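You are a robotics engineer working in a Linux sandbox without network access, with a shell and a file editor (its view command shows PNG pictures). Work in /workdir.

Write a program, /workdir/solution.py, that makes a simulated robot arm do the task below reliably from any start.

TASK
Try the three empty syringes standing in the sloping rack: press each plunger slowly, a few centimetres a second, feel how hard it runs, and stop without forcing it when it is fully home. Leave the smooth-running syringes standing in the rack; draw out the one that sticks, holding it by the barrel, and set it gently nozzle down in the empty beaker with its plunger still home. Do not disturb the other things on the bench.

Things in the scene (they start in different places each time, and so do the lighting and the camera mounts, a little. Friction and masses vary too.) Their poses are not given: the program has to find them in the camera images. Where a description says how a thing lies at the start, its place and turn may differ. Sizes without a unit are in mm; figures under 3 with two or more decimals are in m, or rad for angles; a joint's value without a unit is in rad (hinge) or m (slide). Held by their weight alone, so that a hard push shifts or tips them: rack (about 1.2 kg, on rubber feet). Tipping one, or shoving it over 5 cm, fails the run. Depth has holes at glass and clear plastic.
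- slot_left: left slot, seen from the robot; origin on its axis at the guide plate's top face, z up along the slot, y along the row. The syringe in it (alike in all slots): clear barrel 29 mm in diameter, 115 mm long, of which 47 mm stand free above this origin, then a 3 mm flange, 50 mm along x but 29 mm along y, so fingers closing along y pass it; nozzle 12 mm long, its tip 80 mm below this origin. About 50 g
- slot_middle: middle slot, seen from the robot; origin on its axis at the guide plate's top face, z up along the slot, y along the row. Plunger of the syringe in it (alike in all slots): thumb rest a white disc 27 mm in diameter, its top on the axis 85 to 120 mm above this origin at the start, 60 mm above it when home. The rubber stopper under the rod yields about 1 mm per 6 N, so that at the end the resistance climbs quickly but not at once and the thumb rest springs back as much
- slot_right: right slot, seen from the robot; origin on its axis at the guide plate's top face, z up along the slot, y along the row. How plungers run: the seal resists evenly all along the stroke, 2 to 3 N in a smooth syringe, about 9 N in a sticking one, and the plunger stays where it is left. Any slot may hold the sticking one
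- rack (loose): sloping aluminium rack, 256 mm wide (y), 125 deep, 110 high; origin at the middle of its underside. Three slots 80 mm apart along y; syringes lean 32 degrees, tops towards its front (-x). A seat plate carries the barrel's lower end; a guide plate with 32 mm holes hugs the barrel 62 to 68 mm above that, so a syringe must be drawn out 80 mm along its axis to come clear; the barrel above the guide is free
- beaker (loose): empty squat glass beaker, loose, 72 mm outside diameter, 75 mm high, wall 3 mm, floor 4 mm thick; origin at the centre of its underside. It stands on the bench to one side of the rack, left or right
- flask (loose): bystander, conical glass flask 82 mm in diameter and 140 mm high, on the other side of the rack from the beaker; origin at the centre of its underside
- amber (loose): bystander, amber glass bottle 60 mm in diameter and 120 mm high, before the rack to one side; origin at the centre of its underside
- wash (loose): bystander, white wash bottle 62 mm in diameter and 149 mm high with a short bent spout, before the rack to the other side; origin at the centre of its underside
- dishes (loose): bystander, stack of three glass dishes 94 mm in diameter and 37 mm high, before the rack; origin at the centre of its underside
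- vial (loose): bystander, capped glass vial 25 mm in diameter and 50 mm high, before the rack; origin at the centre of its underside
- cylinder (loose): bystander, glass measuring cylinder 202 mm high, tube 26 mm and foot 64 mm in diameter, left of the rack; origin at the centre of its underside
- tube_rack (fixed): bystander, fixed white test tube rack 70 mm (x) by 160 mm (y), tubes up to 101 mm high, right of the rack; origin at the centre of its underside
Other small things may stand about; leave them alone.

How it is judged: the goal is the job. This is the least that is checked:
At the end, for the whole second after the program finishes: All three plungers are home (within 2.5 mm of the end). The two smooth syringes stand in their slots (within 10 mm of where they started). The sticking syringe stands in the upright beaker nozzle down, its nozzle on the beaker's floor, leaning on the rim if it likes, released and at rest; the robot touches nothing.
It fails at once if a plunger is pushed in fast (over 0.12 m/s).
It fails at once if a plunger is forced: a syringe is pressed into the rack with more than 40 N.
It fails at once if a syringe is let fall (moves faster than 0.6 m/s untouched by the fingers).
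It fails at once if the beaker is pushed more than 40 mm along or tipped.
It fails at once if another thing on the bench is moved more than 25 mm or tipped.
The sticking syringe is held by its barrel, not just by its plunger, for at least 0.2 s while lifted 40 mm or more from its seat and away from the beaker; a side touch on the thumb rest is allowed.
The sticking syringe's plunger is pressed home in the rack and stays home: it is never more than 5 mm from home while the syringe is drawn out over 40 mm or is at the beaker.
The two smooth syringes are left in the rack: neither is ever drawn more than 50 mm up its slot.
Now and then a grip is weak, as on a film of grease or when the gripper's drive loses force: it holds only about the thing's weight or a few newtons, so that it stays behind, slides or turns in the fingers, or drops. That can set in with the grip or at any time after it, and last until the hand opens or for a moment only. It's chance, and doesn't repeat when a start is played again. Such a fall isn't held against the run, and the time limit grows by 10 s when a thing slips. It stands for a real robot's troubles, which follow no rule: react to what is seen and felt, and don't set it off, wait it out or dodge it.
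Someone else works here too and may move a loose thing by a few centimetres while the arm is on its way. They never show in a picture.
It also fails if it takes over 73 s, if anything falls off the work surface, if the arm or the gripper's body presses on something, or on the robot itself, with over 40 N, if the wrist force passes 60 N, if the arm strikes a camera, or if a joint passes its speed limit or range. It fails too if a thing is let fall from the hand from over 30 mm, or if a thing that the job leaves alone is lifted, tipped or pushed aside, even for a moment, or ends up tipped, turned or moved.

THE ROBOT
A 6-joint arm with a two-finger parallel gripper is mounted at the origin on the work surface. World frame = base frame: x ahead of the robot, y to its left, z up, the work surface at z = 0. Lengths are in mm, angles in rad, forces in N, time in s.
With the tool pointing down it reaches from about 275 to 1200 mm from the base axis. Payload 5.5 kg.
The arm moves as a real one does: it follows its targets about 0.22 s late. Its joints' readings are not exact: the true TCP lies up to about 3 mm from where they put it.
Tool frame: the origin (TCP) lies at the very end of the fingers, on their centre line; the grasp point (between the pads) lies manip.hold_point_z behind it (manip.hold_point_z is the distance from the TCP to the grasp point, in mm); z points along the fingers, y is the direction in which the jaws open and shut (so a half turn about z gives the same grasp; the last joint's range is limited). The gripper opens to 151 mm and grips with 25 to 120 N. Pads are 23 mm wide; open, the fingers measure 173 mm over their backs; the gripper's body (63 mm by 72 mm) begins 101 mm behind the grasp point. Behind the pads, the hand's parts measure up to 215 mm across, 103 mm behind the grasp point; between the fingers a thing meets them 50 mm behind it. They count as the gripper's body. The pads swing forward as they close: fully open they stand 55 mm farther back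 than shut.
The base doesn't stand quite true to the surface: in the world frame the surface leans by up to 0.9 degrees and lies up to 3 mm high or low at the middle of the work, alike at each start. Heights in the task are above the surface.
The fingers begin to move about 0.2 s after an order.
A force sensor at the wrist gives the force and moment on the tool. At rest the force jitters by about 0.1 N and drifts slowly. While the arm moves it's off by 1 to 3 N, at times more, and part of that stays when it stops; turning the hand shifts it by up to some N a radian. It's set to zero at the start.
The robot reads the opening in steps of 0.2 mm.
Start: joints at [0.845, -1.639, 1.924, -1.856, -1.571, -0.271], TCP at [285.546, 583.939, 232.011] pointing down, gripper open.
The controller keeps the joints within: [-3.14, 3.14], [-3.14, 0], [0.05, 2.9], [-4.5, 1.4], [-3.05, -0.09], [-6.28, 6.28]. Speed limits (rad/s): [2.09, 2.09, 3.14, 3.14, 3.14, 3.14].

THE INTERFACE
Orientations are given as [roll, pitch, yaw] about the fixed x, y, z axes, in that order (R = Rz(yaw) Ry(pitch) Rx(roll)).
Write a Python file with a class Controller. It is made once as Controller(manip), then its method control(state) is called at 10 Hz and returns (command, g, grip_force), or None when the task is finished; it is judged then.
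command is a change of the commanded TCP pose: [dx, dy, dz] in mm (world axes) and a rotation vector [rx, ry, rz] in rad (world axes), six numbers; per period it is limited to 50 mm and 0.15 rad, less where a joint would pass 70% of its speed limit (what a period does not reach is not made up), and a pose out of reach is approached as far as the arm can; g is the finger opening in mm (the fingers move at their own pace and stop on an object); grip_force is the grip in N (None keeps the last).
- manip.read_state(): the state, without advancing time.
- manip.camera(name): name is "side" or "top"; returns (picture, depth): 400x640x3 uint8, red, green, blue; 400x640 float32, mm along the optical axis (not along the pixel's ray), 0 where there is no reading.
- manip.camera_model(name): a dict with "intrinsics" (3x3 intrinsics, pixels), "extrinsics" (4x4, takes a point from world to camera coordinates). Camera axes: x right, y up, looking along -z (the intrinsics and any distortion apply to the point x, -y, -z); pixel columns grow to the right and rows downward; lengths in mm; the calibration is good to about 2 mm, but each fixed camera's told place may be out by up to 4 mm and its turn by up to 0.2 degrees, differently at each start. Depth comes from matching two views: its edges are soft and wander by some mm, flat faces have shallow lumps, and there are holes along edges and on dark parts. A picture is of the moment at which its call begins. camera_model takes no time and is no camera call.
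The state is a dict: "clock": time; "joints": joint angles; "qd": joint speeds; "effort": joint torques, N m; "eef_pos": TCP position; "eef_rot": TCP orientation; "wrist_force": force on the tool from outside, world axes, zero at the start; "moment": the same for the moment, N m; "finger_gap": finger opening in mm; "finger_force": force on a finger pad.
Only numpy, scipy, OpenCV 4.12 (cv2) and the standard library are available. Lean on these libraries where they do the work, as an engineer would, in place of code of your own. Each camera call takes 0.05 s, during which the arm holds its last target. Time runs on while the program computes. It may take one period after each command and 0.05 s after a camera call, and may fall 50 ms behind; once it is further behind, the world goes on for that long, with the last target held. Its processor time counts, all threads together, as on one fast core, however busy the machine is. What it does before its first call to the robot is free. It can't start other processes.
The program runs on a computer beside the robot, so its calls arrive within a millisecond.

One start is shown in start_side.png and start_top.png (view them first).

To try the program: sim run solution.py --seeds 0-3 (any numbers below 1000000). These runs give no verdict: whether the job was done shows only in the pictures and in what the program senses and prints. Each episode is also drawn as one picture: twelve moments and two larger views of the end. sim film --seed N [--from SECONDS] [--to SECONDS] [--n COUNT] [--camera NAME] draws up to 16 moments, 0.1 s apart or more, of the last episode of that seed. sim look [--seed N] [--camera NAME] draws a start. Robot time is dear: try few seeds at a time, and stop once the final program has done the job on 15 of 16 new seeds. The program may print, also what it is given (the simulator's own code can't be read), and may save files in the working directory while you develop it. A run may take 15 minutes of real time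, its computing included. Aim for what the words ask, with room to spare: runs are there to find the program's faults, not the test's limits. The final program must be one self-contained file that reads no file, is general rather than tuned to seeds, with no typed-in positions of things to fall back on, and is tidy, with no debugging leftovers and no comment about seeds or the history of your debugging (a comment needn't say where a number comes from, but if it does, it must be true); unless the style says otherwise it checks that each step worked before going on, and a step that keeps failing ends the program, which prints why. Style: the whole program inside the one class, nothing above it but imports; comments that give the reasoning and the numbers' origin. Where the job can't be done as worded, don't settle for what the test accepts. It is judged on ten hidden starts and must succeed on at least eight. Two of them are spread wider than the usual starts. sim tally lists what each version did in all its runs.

View /workdir/start_side.png

View /workdir/start_top.png

```bash
cd /workdir; ls -la; sim --help; sim run --help; sim look --help; sim film --help; python3 -c "import numpy,scipy,cv2;print(numpy.__version__,scipy.__version__,cv2.__version__)"; nproc; pip list 2>/dev/null
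```

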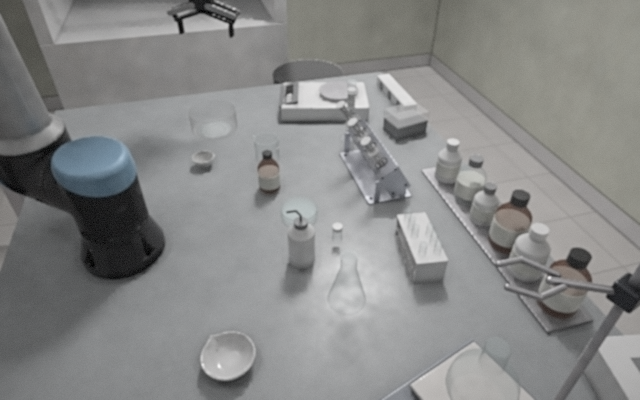

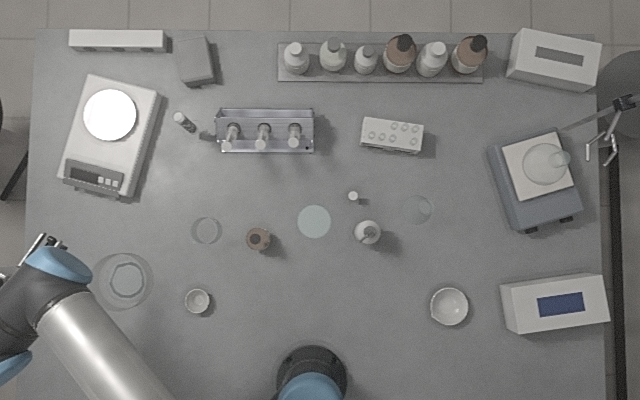

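```text
total 664
drwxr-xr-x  3 agent agent   4096 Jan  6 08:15 .
drwxr-xr-x 23 root  root    4096 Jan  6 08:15 ..
drwxr-xr-x  2 agent agent   4096 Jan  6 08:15 pics
-rw-r--r--  1 agent agent 316884 Jan  1  1970 start_side.png
-rw-r--r--  1 agent agent 347136 Jan  1  1970 start_top.png
usage: sim [-h] {run,look,film,tally} ...

positional arguments:
  {run,look,film,tally}

options:
  -h, --help            show this help message and exit
usage: sim run [-h] [--seeds SEEDS] [--film] program

positional arguments:
  program

options:
  -h, --help     show this help message and exit
  --seeds SEEDS
  --film
usage: sim look [-h] [--seed SEED] [--camera CAMERA]

options:
  -h, --help       show this help message and exit
  --seed SEED
  --camera CAMERA
usage: sim film [-h] [--seed SEED] [--from START] [--to STOP] [--n N]
                [--camera CAMERA]

options:
  -h, --help       show this help message and exit
  --seed SEED
  --from START
  --to STOP
  --n N
  --camera CAMERA
2.3.5 1.16.1 4.12.0
4
```

```bash
cd /workdir; mkdir -p data; cat > grab.py <<'E'
import numpy as np, pickle, time, os
class Controller:
    def __init__(s, manip): s.m=manip
    def control(s, state):
        m=s.m
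        d={'state':state,'hold':m.hold_point_z}
        for n in('top','side'):
            d[n]=[m.camera(n) for _ in range(4)]; d[n+'_model']=m.camera_model(n)
        k=len(os.listdir('/workdir/data'))
        pickle.dump(d,open('/workdir/data/g%d_%d.pkl'%(k,os.getpid()),'wb'))
        print(k,state,m.hold_point_z,d['top_model'],d['side_model'],[a for a in dir(m) if a[0]!='_'])
        return None
E
sim run grab.py --seeds 0-0; ls data pics
```

```text
seed 0: ran (1.7 s)
  peaks (forces smoothed over 0.04 s; joint_speed as a share of its limit): {'wrist_N': 0.03, 'joint_speed': 0.0}
  printed:
    0 {'clock': 0.0, 'joints': array([ 0.84499282, -1.63870378,  1.92421367, -1.85629744, -1.5708009 ,
           -0.27101875]), 'qd': array([ 4.23996255e-04, -2.77472333e-04, -8.90803651e-04, -6.19913922e-04,
           -3.97197119e-04, -7.33699191e-05]), 'effort': array([-2.07432598e-01, -3.99380184e+01, -4.72338277e+01, -4.54586227e+00,
           -2.81066343e-02,  2.95707798e-03]), 'eef_pos': array([285.54425198, 583.92988019, 232.00380787]), 'eef_rot': array([3.14159059e+00, 9.67113663e-06, 1.11601158e+00]), 'wrist_force': array([0., 0., 0.]), 'moment': array([-6.73817462e-05, -9.48082696e-04,  5.73505083e-04]), 'finger_force': 0.0, 'finger_gap': 150.72} 18.0 {'intrinsics': array([[515.32039434,   0.        , 320.00233082],
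           [  0.        , 515.32039434, 197.42948758],
           [  0.        ,   0.        ,   1.        ]]), 'extrinsics': array([[-5.92792584e-03, -9.99981837e-01, -1.08885032e-03,
            -1.20574631e+01],
           [ 9.96919038e-01, -5.99492783e-03,  7.82080060e-02,
            -5.07811405e+02],
           [-7.82131131e-02, -6.21884356e-04,  9.96936468e-01,
            -1.39597163e+03],
           [ 0.00000000e+00,  0.00000000e+00,  0.00000000e+00,
             1.00000000e+00]])} {'intrinsics': array([[462.17141944,   0.        , 318.89314135],
           [  0.        , 462.17141944, 196.82619573],
           [  0.        ,   0.        ,   1.        ]]), 'extrinsics': array([[ 9.51926590e-01, -3.06304813e-01,  3.62340850e-03,
            -4.86404432e+02],
           [ 1.83186532e-01,  5.78703431e-01,  7.94698077e-01,
            -1.51484222e+02],
           [-2.45516725e-01, -7.55830471e-01,  6.06994100e-01,
            -1.07768363e+03],
           [ 0.00000000e+00,  0.00000000e+00,  0.00000000e+00,
             1.00000000e+00]])} ['Unreachable', 'camera', 'camera_model', 'hold_point_z', 'read_state']
1 run
data:
g0_878.pkl

pics:
```

```bash
cd /workdir; sed -i 's/print(k,.*/print(k)/' grab.py; sim run grab.py --seeds 1-11 | grep -v peaks| tr '\n' ' '; ls data pics; sim tally
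cat > v.py <<'E'
import pickle,glob,cv2,numpy as np
fs=sorted(glob.glob('data/g*.pkl'),key=lambda f:int(f.split('/g')[1].split('_')[0]))
ims=[]
for f in fs:
    d=pickle.load(open(f,'rb'))
    ims.append(d['top'][0][0][20:340,90:550,::-1])
cv2.imwrite('o.png',np.vstack([np.hstack(ims[i:i+4]) for i in range(0,12,4)]))
E
python3 v.py
```

View /workdir/o.png

```text
seed 1: ran (1.7 s)   printed:     4 seed 2: ran (1.7 s)   printed:     1 seed 3: ran (1.7 s)   printed:     3 seed 4: ran (1.7 s)   printed:     2 seed 5: ran (1.7 s)   printed:     5 seed 6: ran (1.7 s)   printed:     6 seed 7: ran (1.7 s)   printed:     8 seed 8: ran (1.7 s)   printed:     7 seed 9: ran (1.7 s)   printed:     9 seed 10: ran (1.7 s)   printed:     10 seed 11: ran (1.7 s)   printed:     11 11 run data:
g0_878.pkl
g10_4470.pkl
g11_4473.pkl
g1_1297.pkl
g2_1302.pkl
g3_1303.pkl
g4_1299.pkl
g5_2883.pkl
g6_2886.pkl
g7_2892.pkl
g8_2889.pkl
g9_4467.pkl

pics:
version 1, grab.py: 1 runs, on seeds 0; peak wrist force 0 N, highest fall 0 mm, largest shift of a thing to be left alone 0 mm
version 2, grab.py: 11 runs, on seeds 1-11; peak wrist force 0 N, highest fall 0 mm, largest shift of a thing to be left alone 0 mm
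The program as it stands hasn't run.
```

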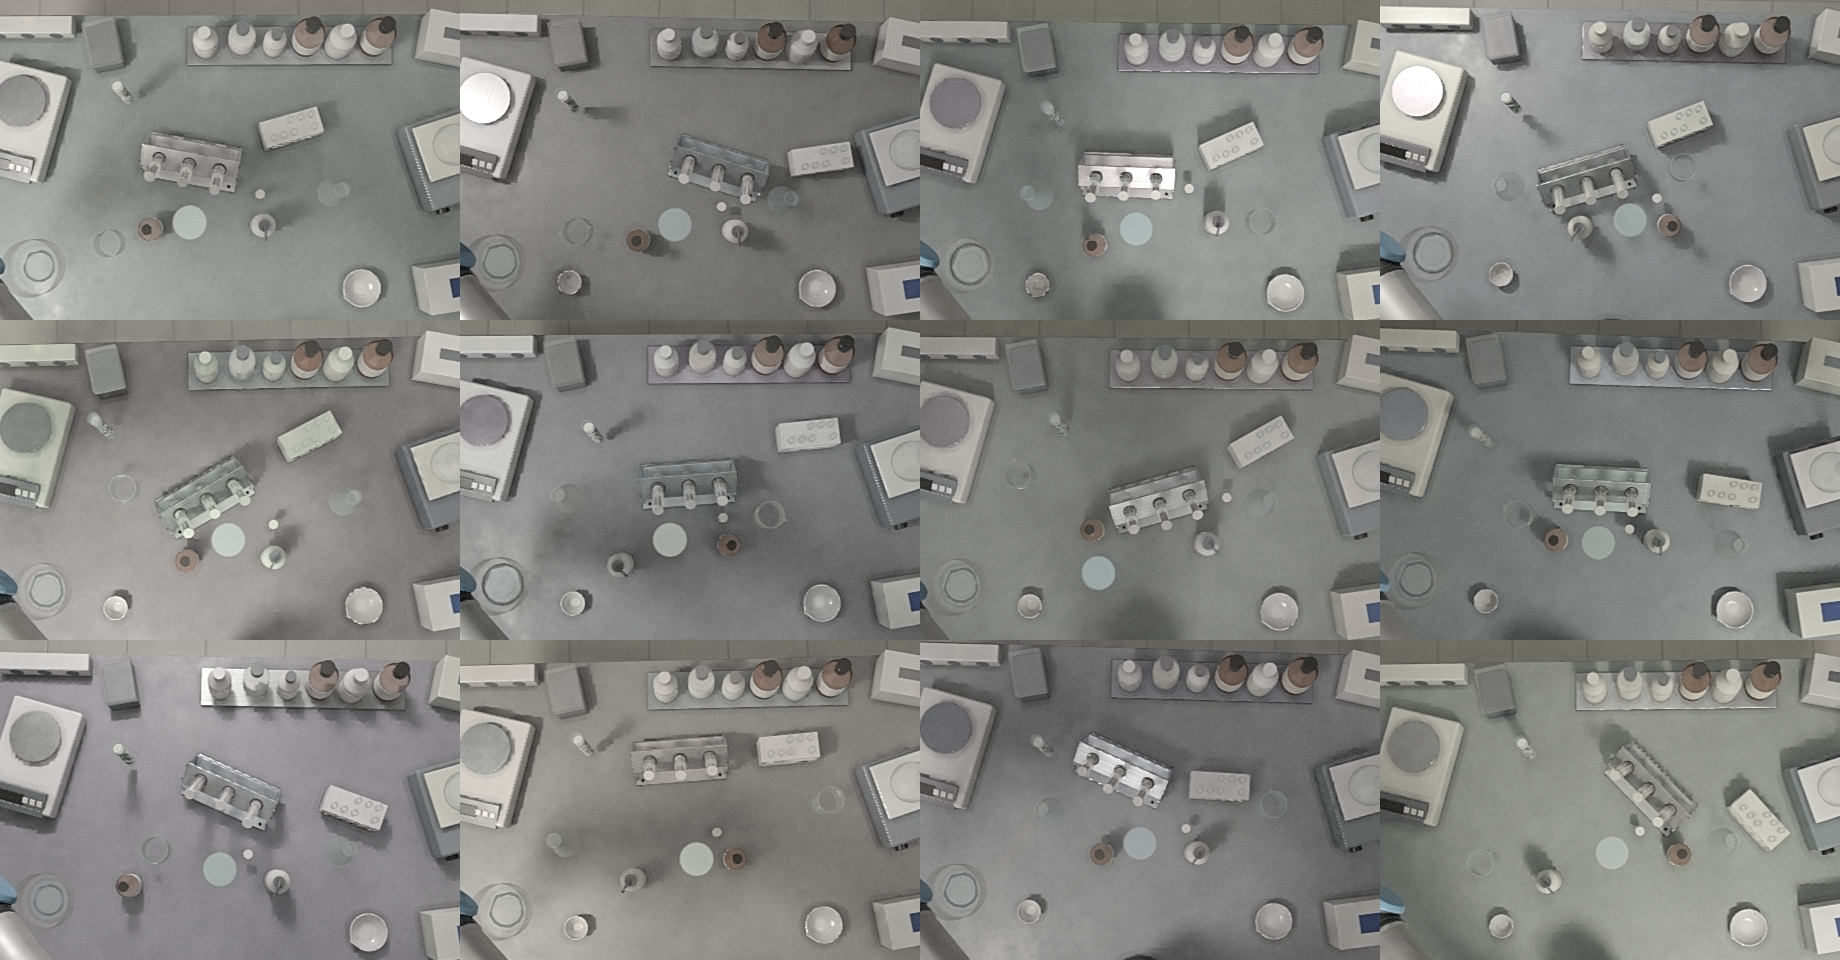

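```bash
cd /workdir; cat > u.py <<'E'
import pickle,glob,cv2,numpy as np
fs=sorted(glob.glob('data/g*.pkl'),key=lambda f:int(f.split('/g')[1].split('_')[0]))
def load(i): return pickle.load(open(fs[i],'rb'))
def cloud(dep,m):
    K=m['intrinsics'];E=np.linalg.inv(m['extrinsics'])
    v,u=np.indices(dep.shape)
    P=np.stack([(u-K[0,2])/K[0,0]*dep,-(v-K[1,2])/K[1,1]*dep,-dep],-1)
    return P@E[:3,:3].T+E[:3,3]
def hm(dep,m,lo=-10,hi=200):
    z=cloud(dep,m)[...,2]
    c=cv2.applyColorMap(np.clip((z-lo)/(hi-lo)*255,0,255).astype('u1'),cv2.COLORMAP_TURBO);c[dep==0]=255
    return c
E
cat > v.py <<'E'
from u import *
d=load(0)
r=[]
for n in('top','side'):
    r.append(np.hstack([d[n][0][0][...,::-1],hm(d[n][0][1],d[n+'_model'])]))
    print(np.linalg.inv(d[n+'_model']['extrinsics']))
    a=np.array([x[0] for x in d[n]],float);print(a.std(0).mean())
    a=np.array([x[1] for x in d[n]],float);print(np.median(a.std(0)),(a==0).any(0).mean(),(a==0).all(0).mean())
cv2.imwrite('o.png',cv2.resize(np.vstack(r),None,fx=1.5,fy=1.5,interpolation=0))
r=[]
for n,(x,y) in(('top',(180,130)),('side',(200,110))):
    im=np.mean([k[0] for k in d[n]],0).astype('u1')
    r.append(np.hstack([im[y:y+160,x:x+180,::-1],hm(d[n][0][1],d[n+'_model'])[y:y+160,x:x+180]]))
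cv2.imwrite('o2.png',cv2.resize(np.vstack(r),None,fx=5,fy=5,interpolation=0))
E
python3 v.py
```

View /workdir/o.png

View /workdir/o2.png

```text
[[-5.92792584e-03  9.96919038e-01 -7.82131131e-02  3.96992094e+02]
 [-9.99981837e-01 -5.99492783e-03 -6.21884356e-04 -1.59696698e+01]
 [-1.08885032e-03  7.82080060e-02  9.96936468e-01  1.43139682e+03]
 [ 0.00000000e+00  0.00000000e+00  0.00000000e+00  1.00000000e+00]]
1.8515424788103012
2.979491923918642 0.1571640625 0.07410546875
[[ 9.51926590e-01  1.83186532e-01 -2.45516725e-01  2.26181826e+02]
 [-3.06304813e-01  5.78703431e-01 -7.55830471e-01 -8.75869705e+02]
 [ 3.62340850e-03  7.94698077e-01  6.06994100e-01  7.76294267e+02]
 [ 0.00000000e+00  0.00000000e+00  0.00000000e+00  1.00000000e+00]]
1.3547981712878838
2.929448241556404 0.1593828125 0.08442578125
```

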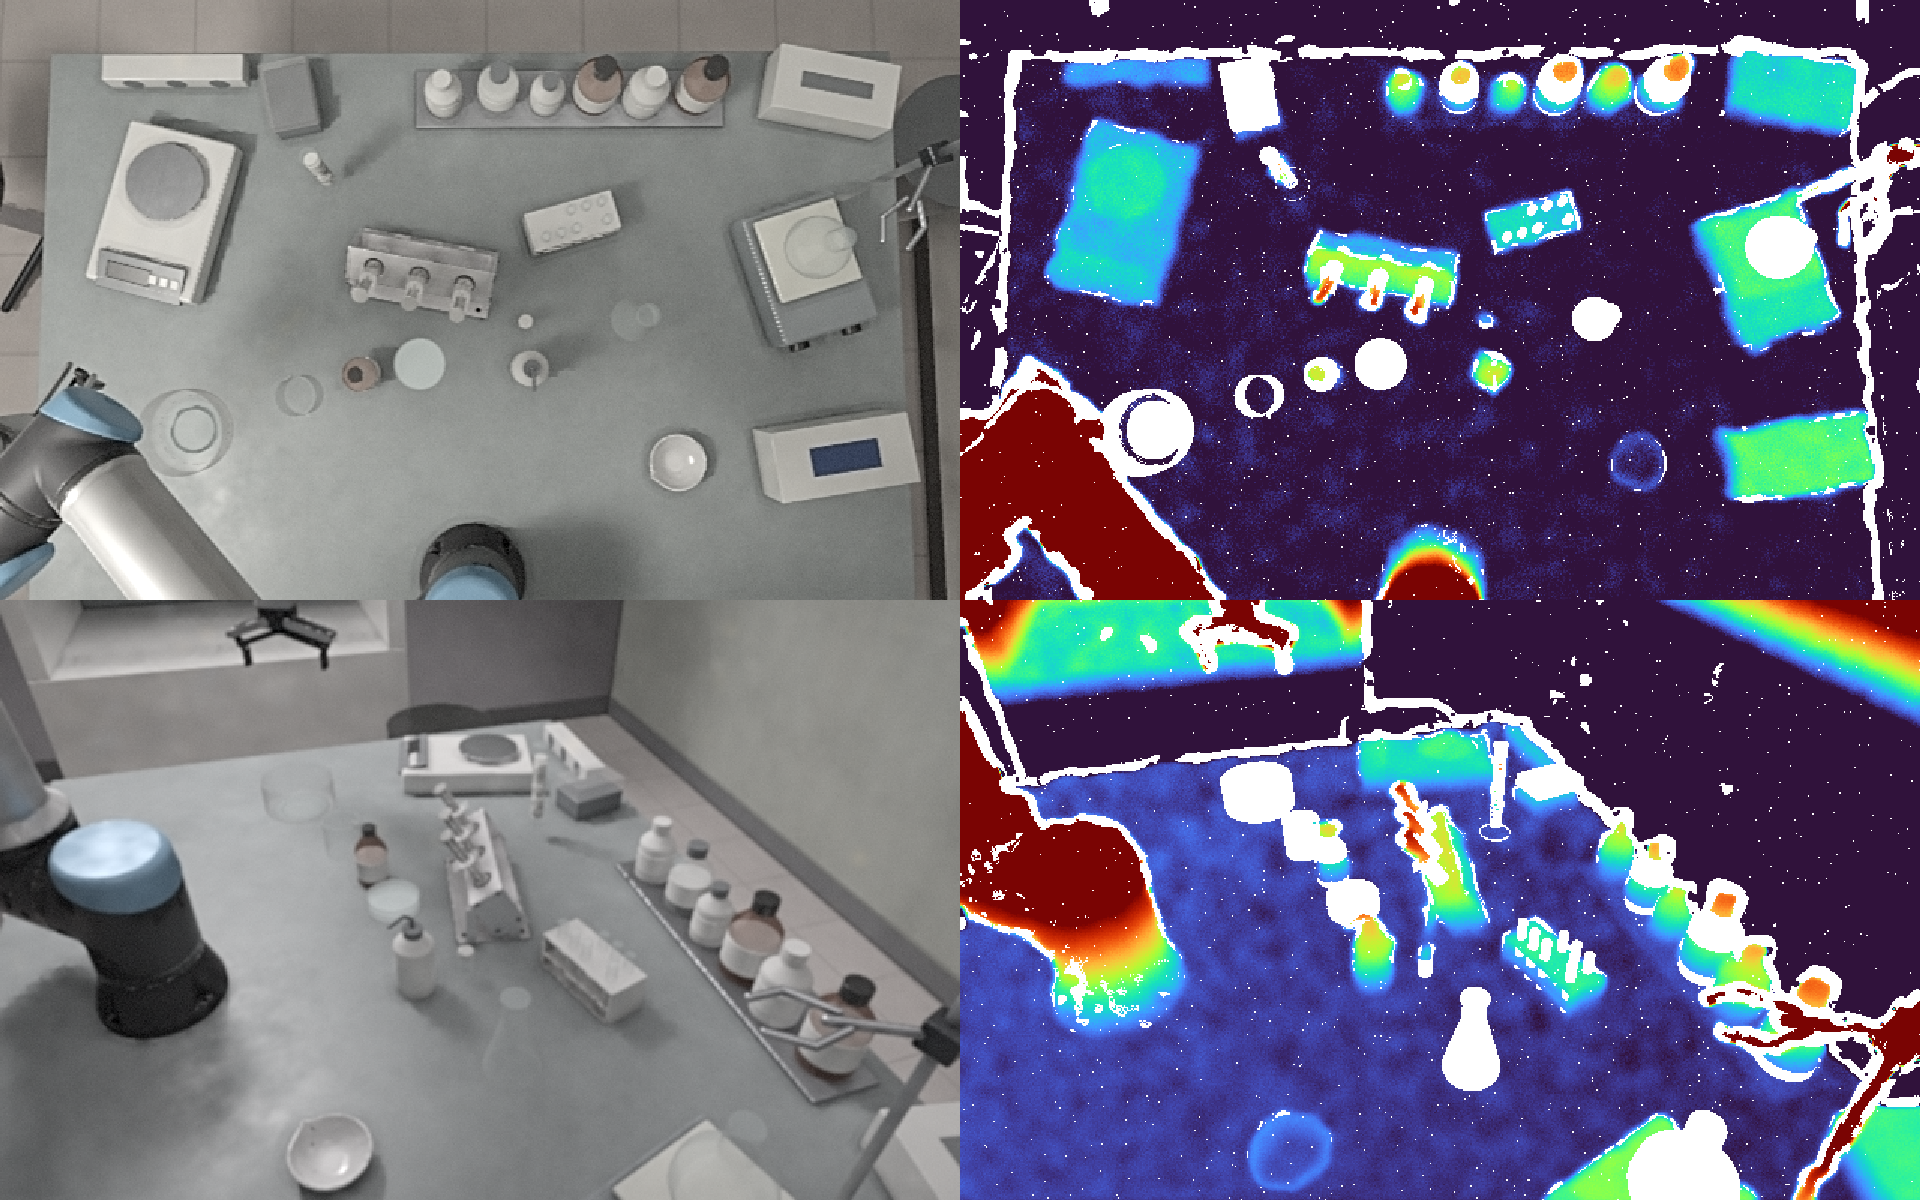

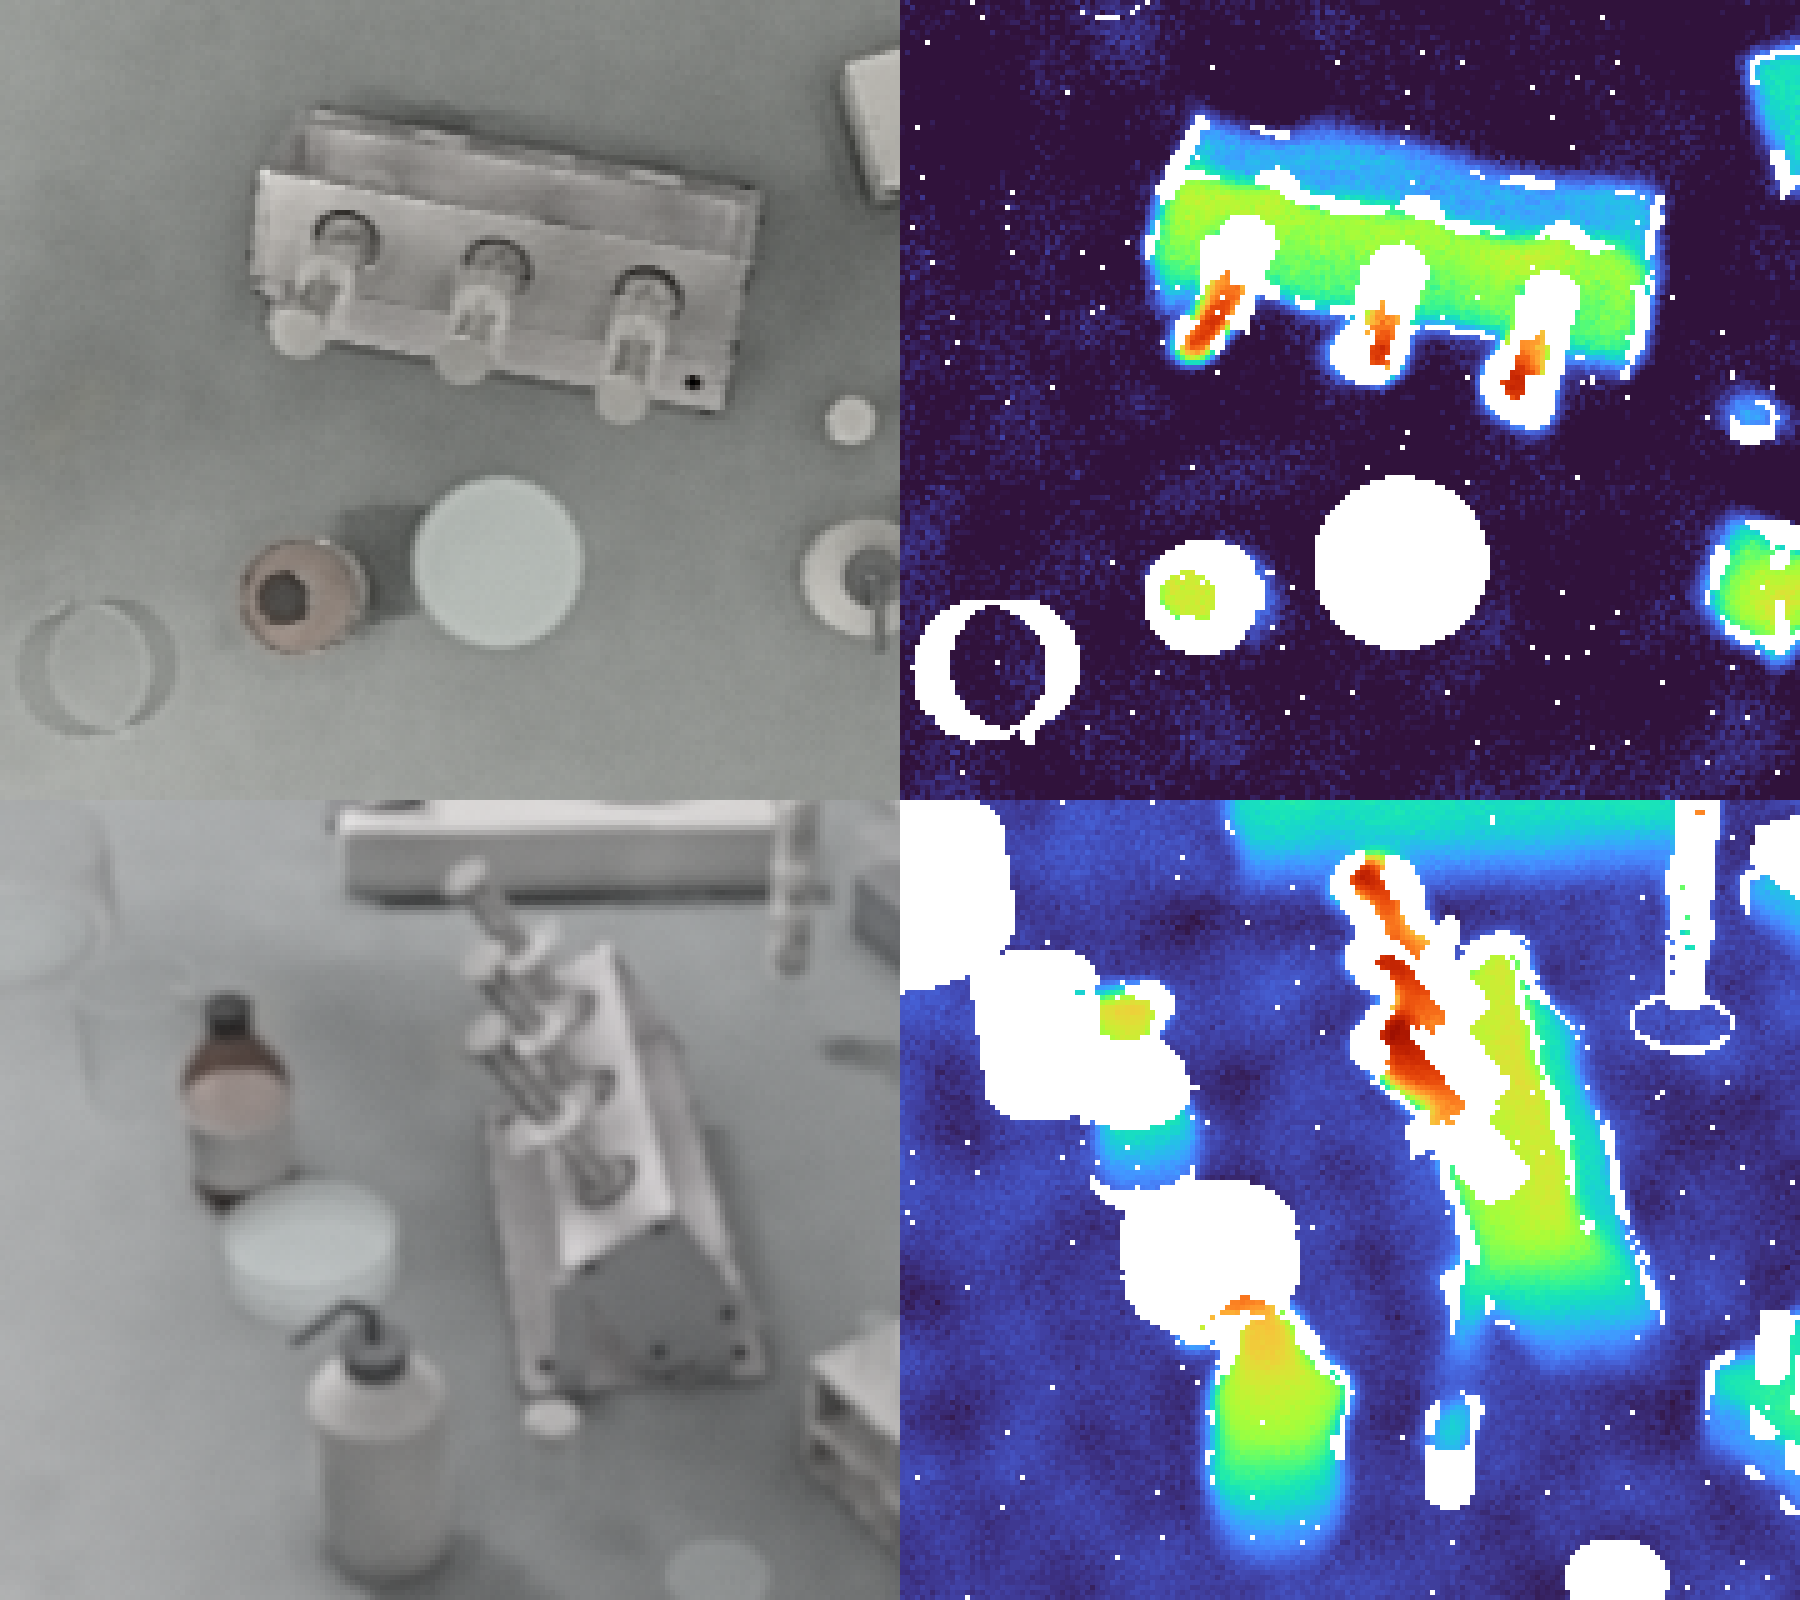

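```bash
cd /workdir; cat > v.py <<'E'
from u import *
ims=[];ims2=[];res=[]
for i in range(12):
    d=load(i)
    for n in('top','side'):
        a=np.array([x[1] for x in d[n]],float); ok=(a>0).all(0); dep=a.mean(0)*ok
        P=cloud(dep,d[n+'_model'])
        m=ok&(P[...,0]>200)&(P[...,0]<900)&(abs(P[...,1])<550)&(abs(P[...,2])<35)
        Q=P[m];A=np.c_[Q[:,0]-550,Q[:,1],np.ones(len(Q))];w=np.ones(len(Q),bool)
        for t in(15,8,5,4,4):
            c=np.linalg.lstsq(A[w],Q[w,2],rcond=None)[0];r=Q[:,2]-A@c;w=abs(r)<t
        print(i,n,np.degrees(c[:2]).round(2),c[2].round(1),r[w].std().round(2),np.linalg.inv(d[n+'_model']['extrinsics'])[:3,3].round(),d[n+'_model']['intrinsics'][[0,0,1],[0,2,2]].round(1),end=' | ')
        R=P[...,2]-((P[...,0]-550)*c[0]+P[...,1]*c[1]+c[2])
        if i<4: res.append(cv2.applyColorMap(np.clip(R*12+128,0,255).astype('u1'),cv2.COLORMAP_TURBO))
        h=hm(dep,d[n+'_model']);h[~ok]=128;h[(a==0).all(0)]=255
        (ims if n=='top' else ims2).append(h[20:340,90:550])
    print()
for f,x in(('o.png',ims),('o2.png',ims2)):cv2.imwrite(f,np.vstack([np.hstack(x[i:i+4]) for i in range(0,12,4)]))
cv2.imwrite('o3.png',np.vstack([np.hstack(res[i:i+2]) for i in range(0,8,2)]))
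E
python3 v.py
```

View /workdir/o.png

View /workdir/o2.png

View /workdir/o3.png

```text
0 top [-0.22  0.26] -11.8 2.01 [ 397.  -16. 1431.] [515.3 320.  197.4] | 0 side [-0.32  0.33] 1.3 1.76 [ 226. -876.  776.] [462.2 318.9 196.8] | 
1 top [-0.1   0.13] 9.5 2.05 [ 392.   12. 1457.] [515.3 320.  197.4] | 1 side [-0.02  0.21] -1.6 1.85 [ 222. -859.  812.] [462.2 318.9 196.8] | 
2 top [-0.3  0.1] -6.5 2.03 [ 383.  -19. 1458.] [515.3 320.  197.4] | 2 side [-0.3   0.32] 3.4 1.81 [ 242. -888.  805.] [462.2 318.9 196.8] | 
3 top [-0.17 -0.  ] 1.1 2.04 [ 405.   -5. 1458.] [515.3 320.  197.4] | 3 side [-0.18 -0.02] -4.1 1.76 [ 206. -854.  776.] [462.2 318.9 196.8] | 
4 top [-0.29  0.38] -6.4 2.05 [ 382.   -6. 1454.] [515.3 320.  197.4] | 4 side [-0.28  0.17] 1.2 1.78 [ 226. -861.  791.] [462.2 318.9 196.8] | 
5 top [-0.23  0.14] 5.4 2.05 [ 391.    6. 1445.] [515.3 320.  197.4] | 5 side [-0.15  0.33] 5.0 1.85 [ 210. -864.  795.] [462.2 318.9 196.8] | 
6 top [-0.15 -0.06] 0.2 2.06 [ 419.  -20. 1446.] [515.3 320.  197.4] | 6 side [-0.03  0.17] 6.5 1.78 [ 227. -877.  788.] [462.2 318.9 196.8] | 
7 top [-0.18  0.19] 1.3 2.02 [ 413.    4. 1448.] [515.3 320.  197.4] | 7 side [-0.25  0.09] 0.8 1.8 [ 241. -873.  813.] [462.2 318.9 196.8] | 
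8 top [-0.1   0.08] 0.7 2.02 [ 379.  -15. 1438.] [515.3 320.  197.4] | 8 side [-0.19  0.18] 4.9 1.83 [ 208. -881.  796.] [462.2 318.9 196.8] | 
9 top [-0.06  0.14] -5.0 2.07 [ 390.   -7. 1458.] [515.3 320.  197.4] | 9 side [-0.24  0.4 ] 1.6 1.82 [ 240. -860.  800.] [462.2 318.9 196.8] | 
10 top [-0.21  0.3 ] 3.1 2.05 [ 418.  -14. 1464.] [515.3 320.  197.4] | 10 side [-0.31  0.41] 3.7 1.81 [ 244. -859.  814.] [462.2 318.9 196.8] | 
11 top [-0.28  0.09] 0.6 2.04 [ 389.  -14. 1464.] [515.3 320.  197.4] | 11 side [-0.19  0.29] 1.6 1.82 [ 232. -878.  817.] [462.2 318.9 196.8] |
```

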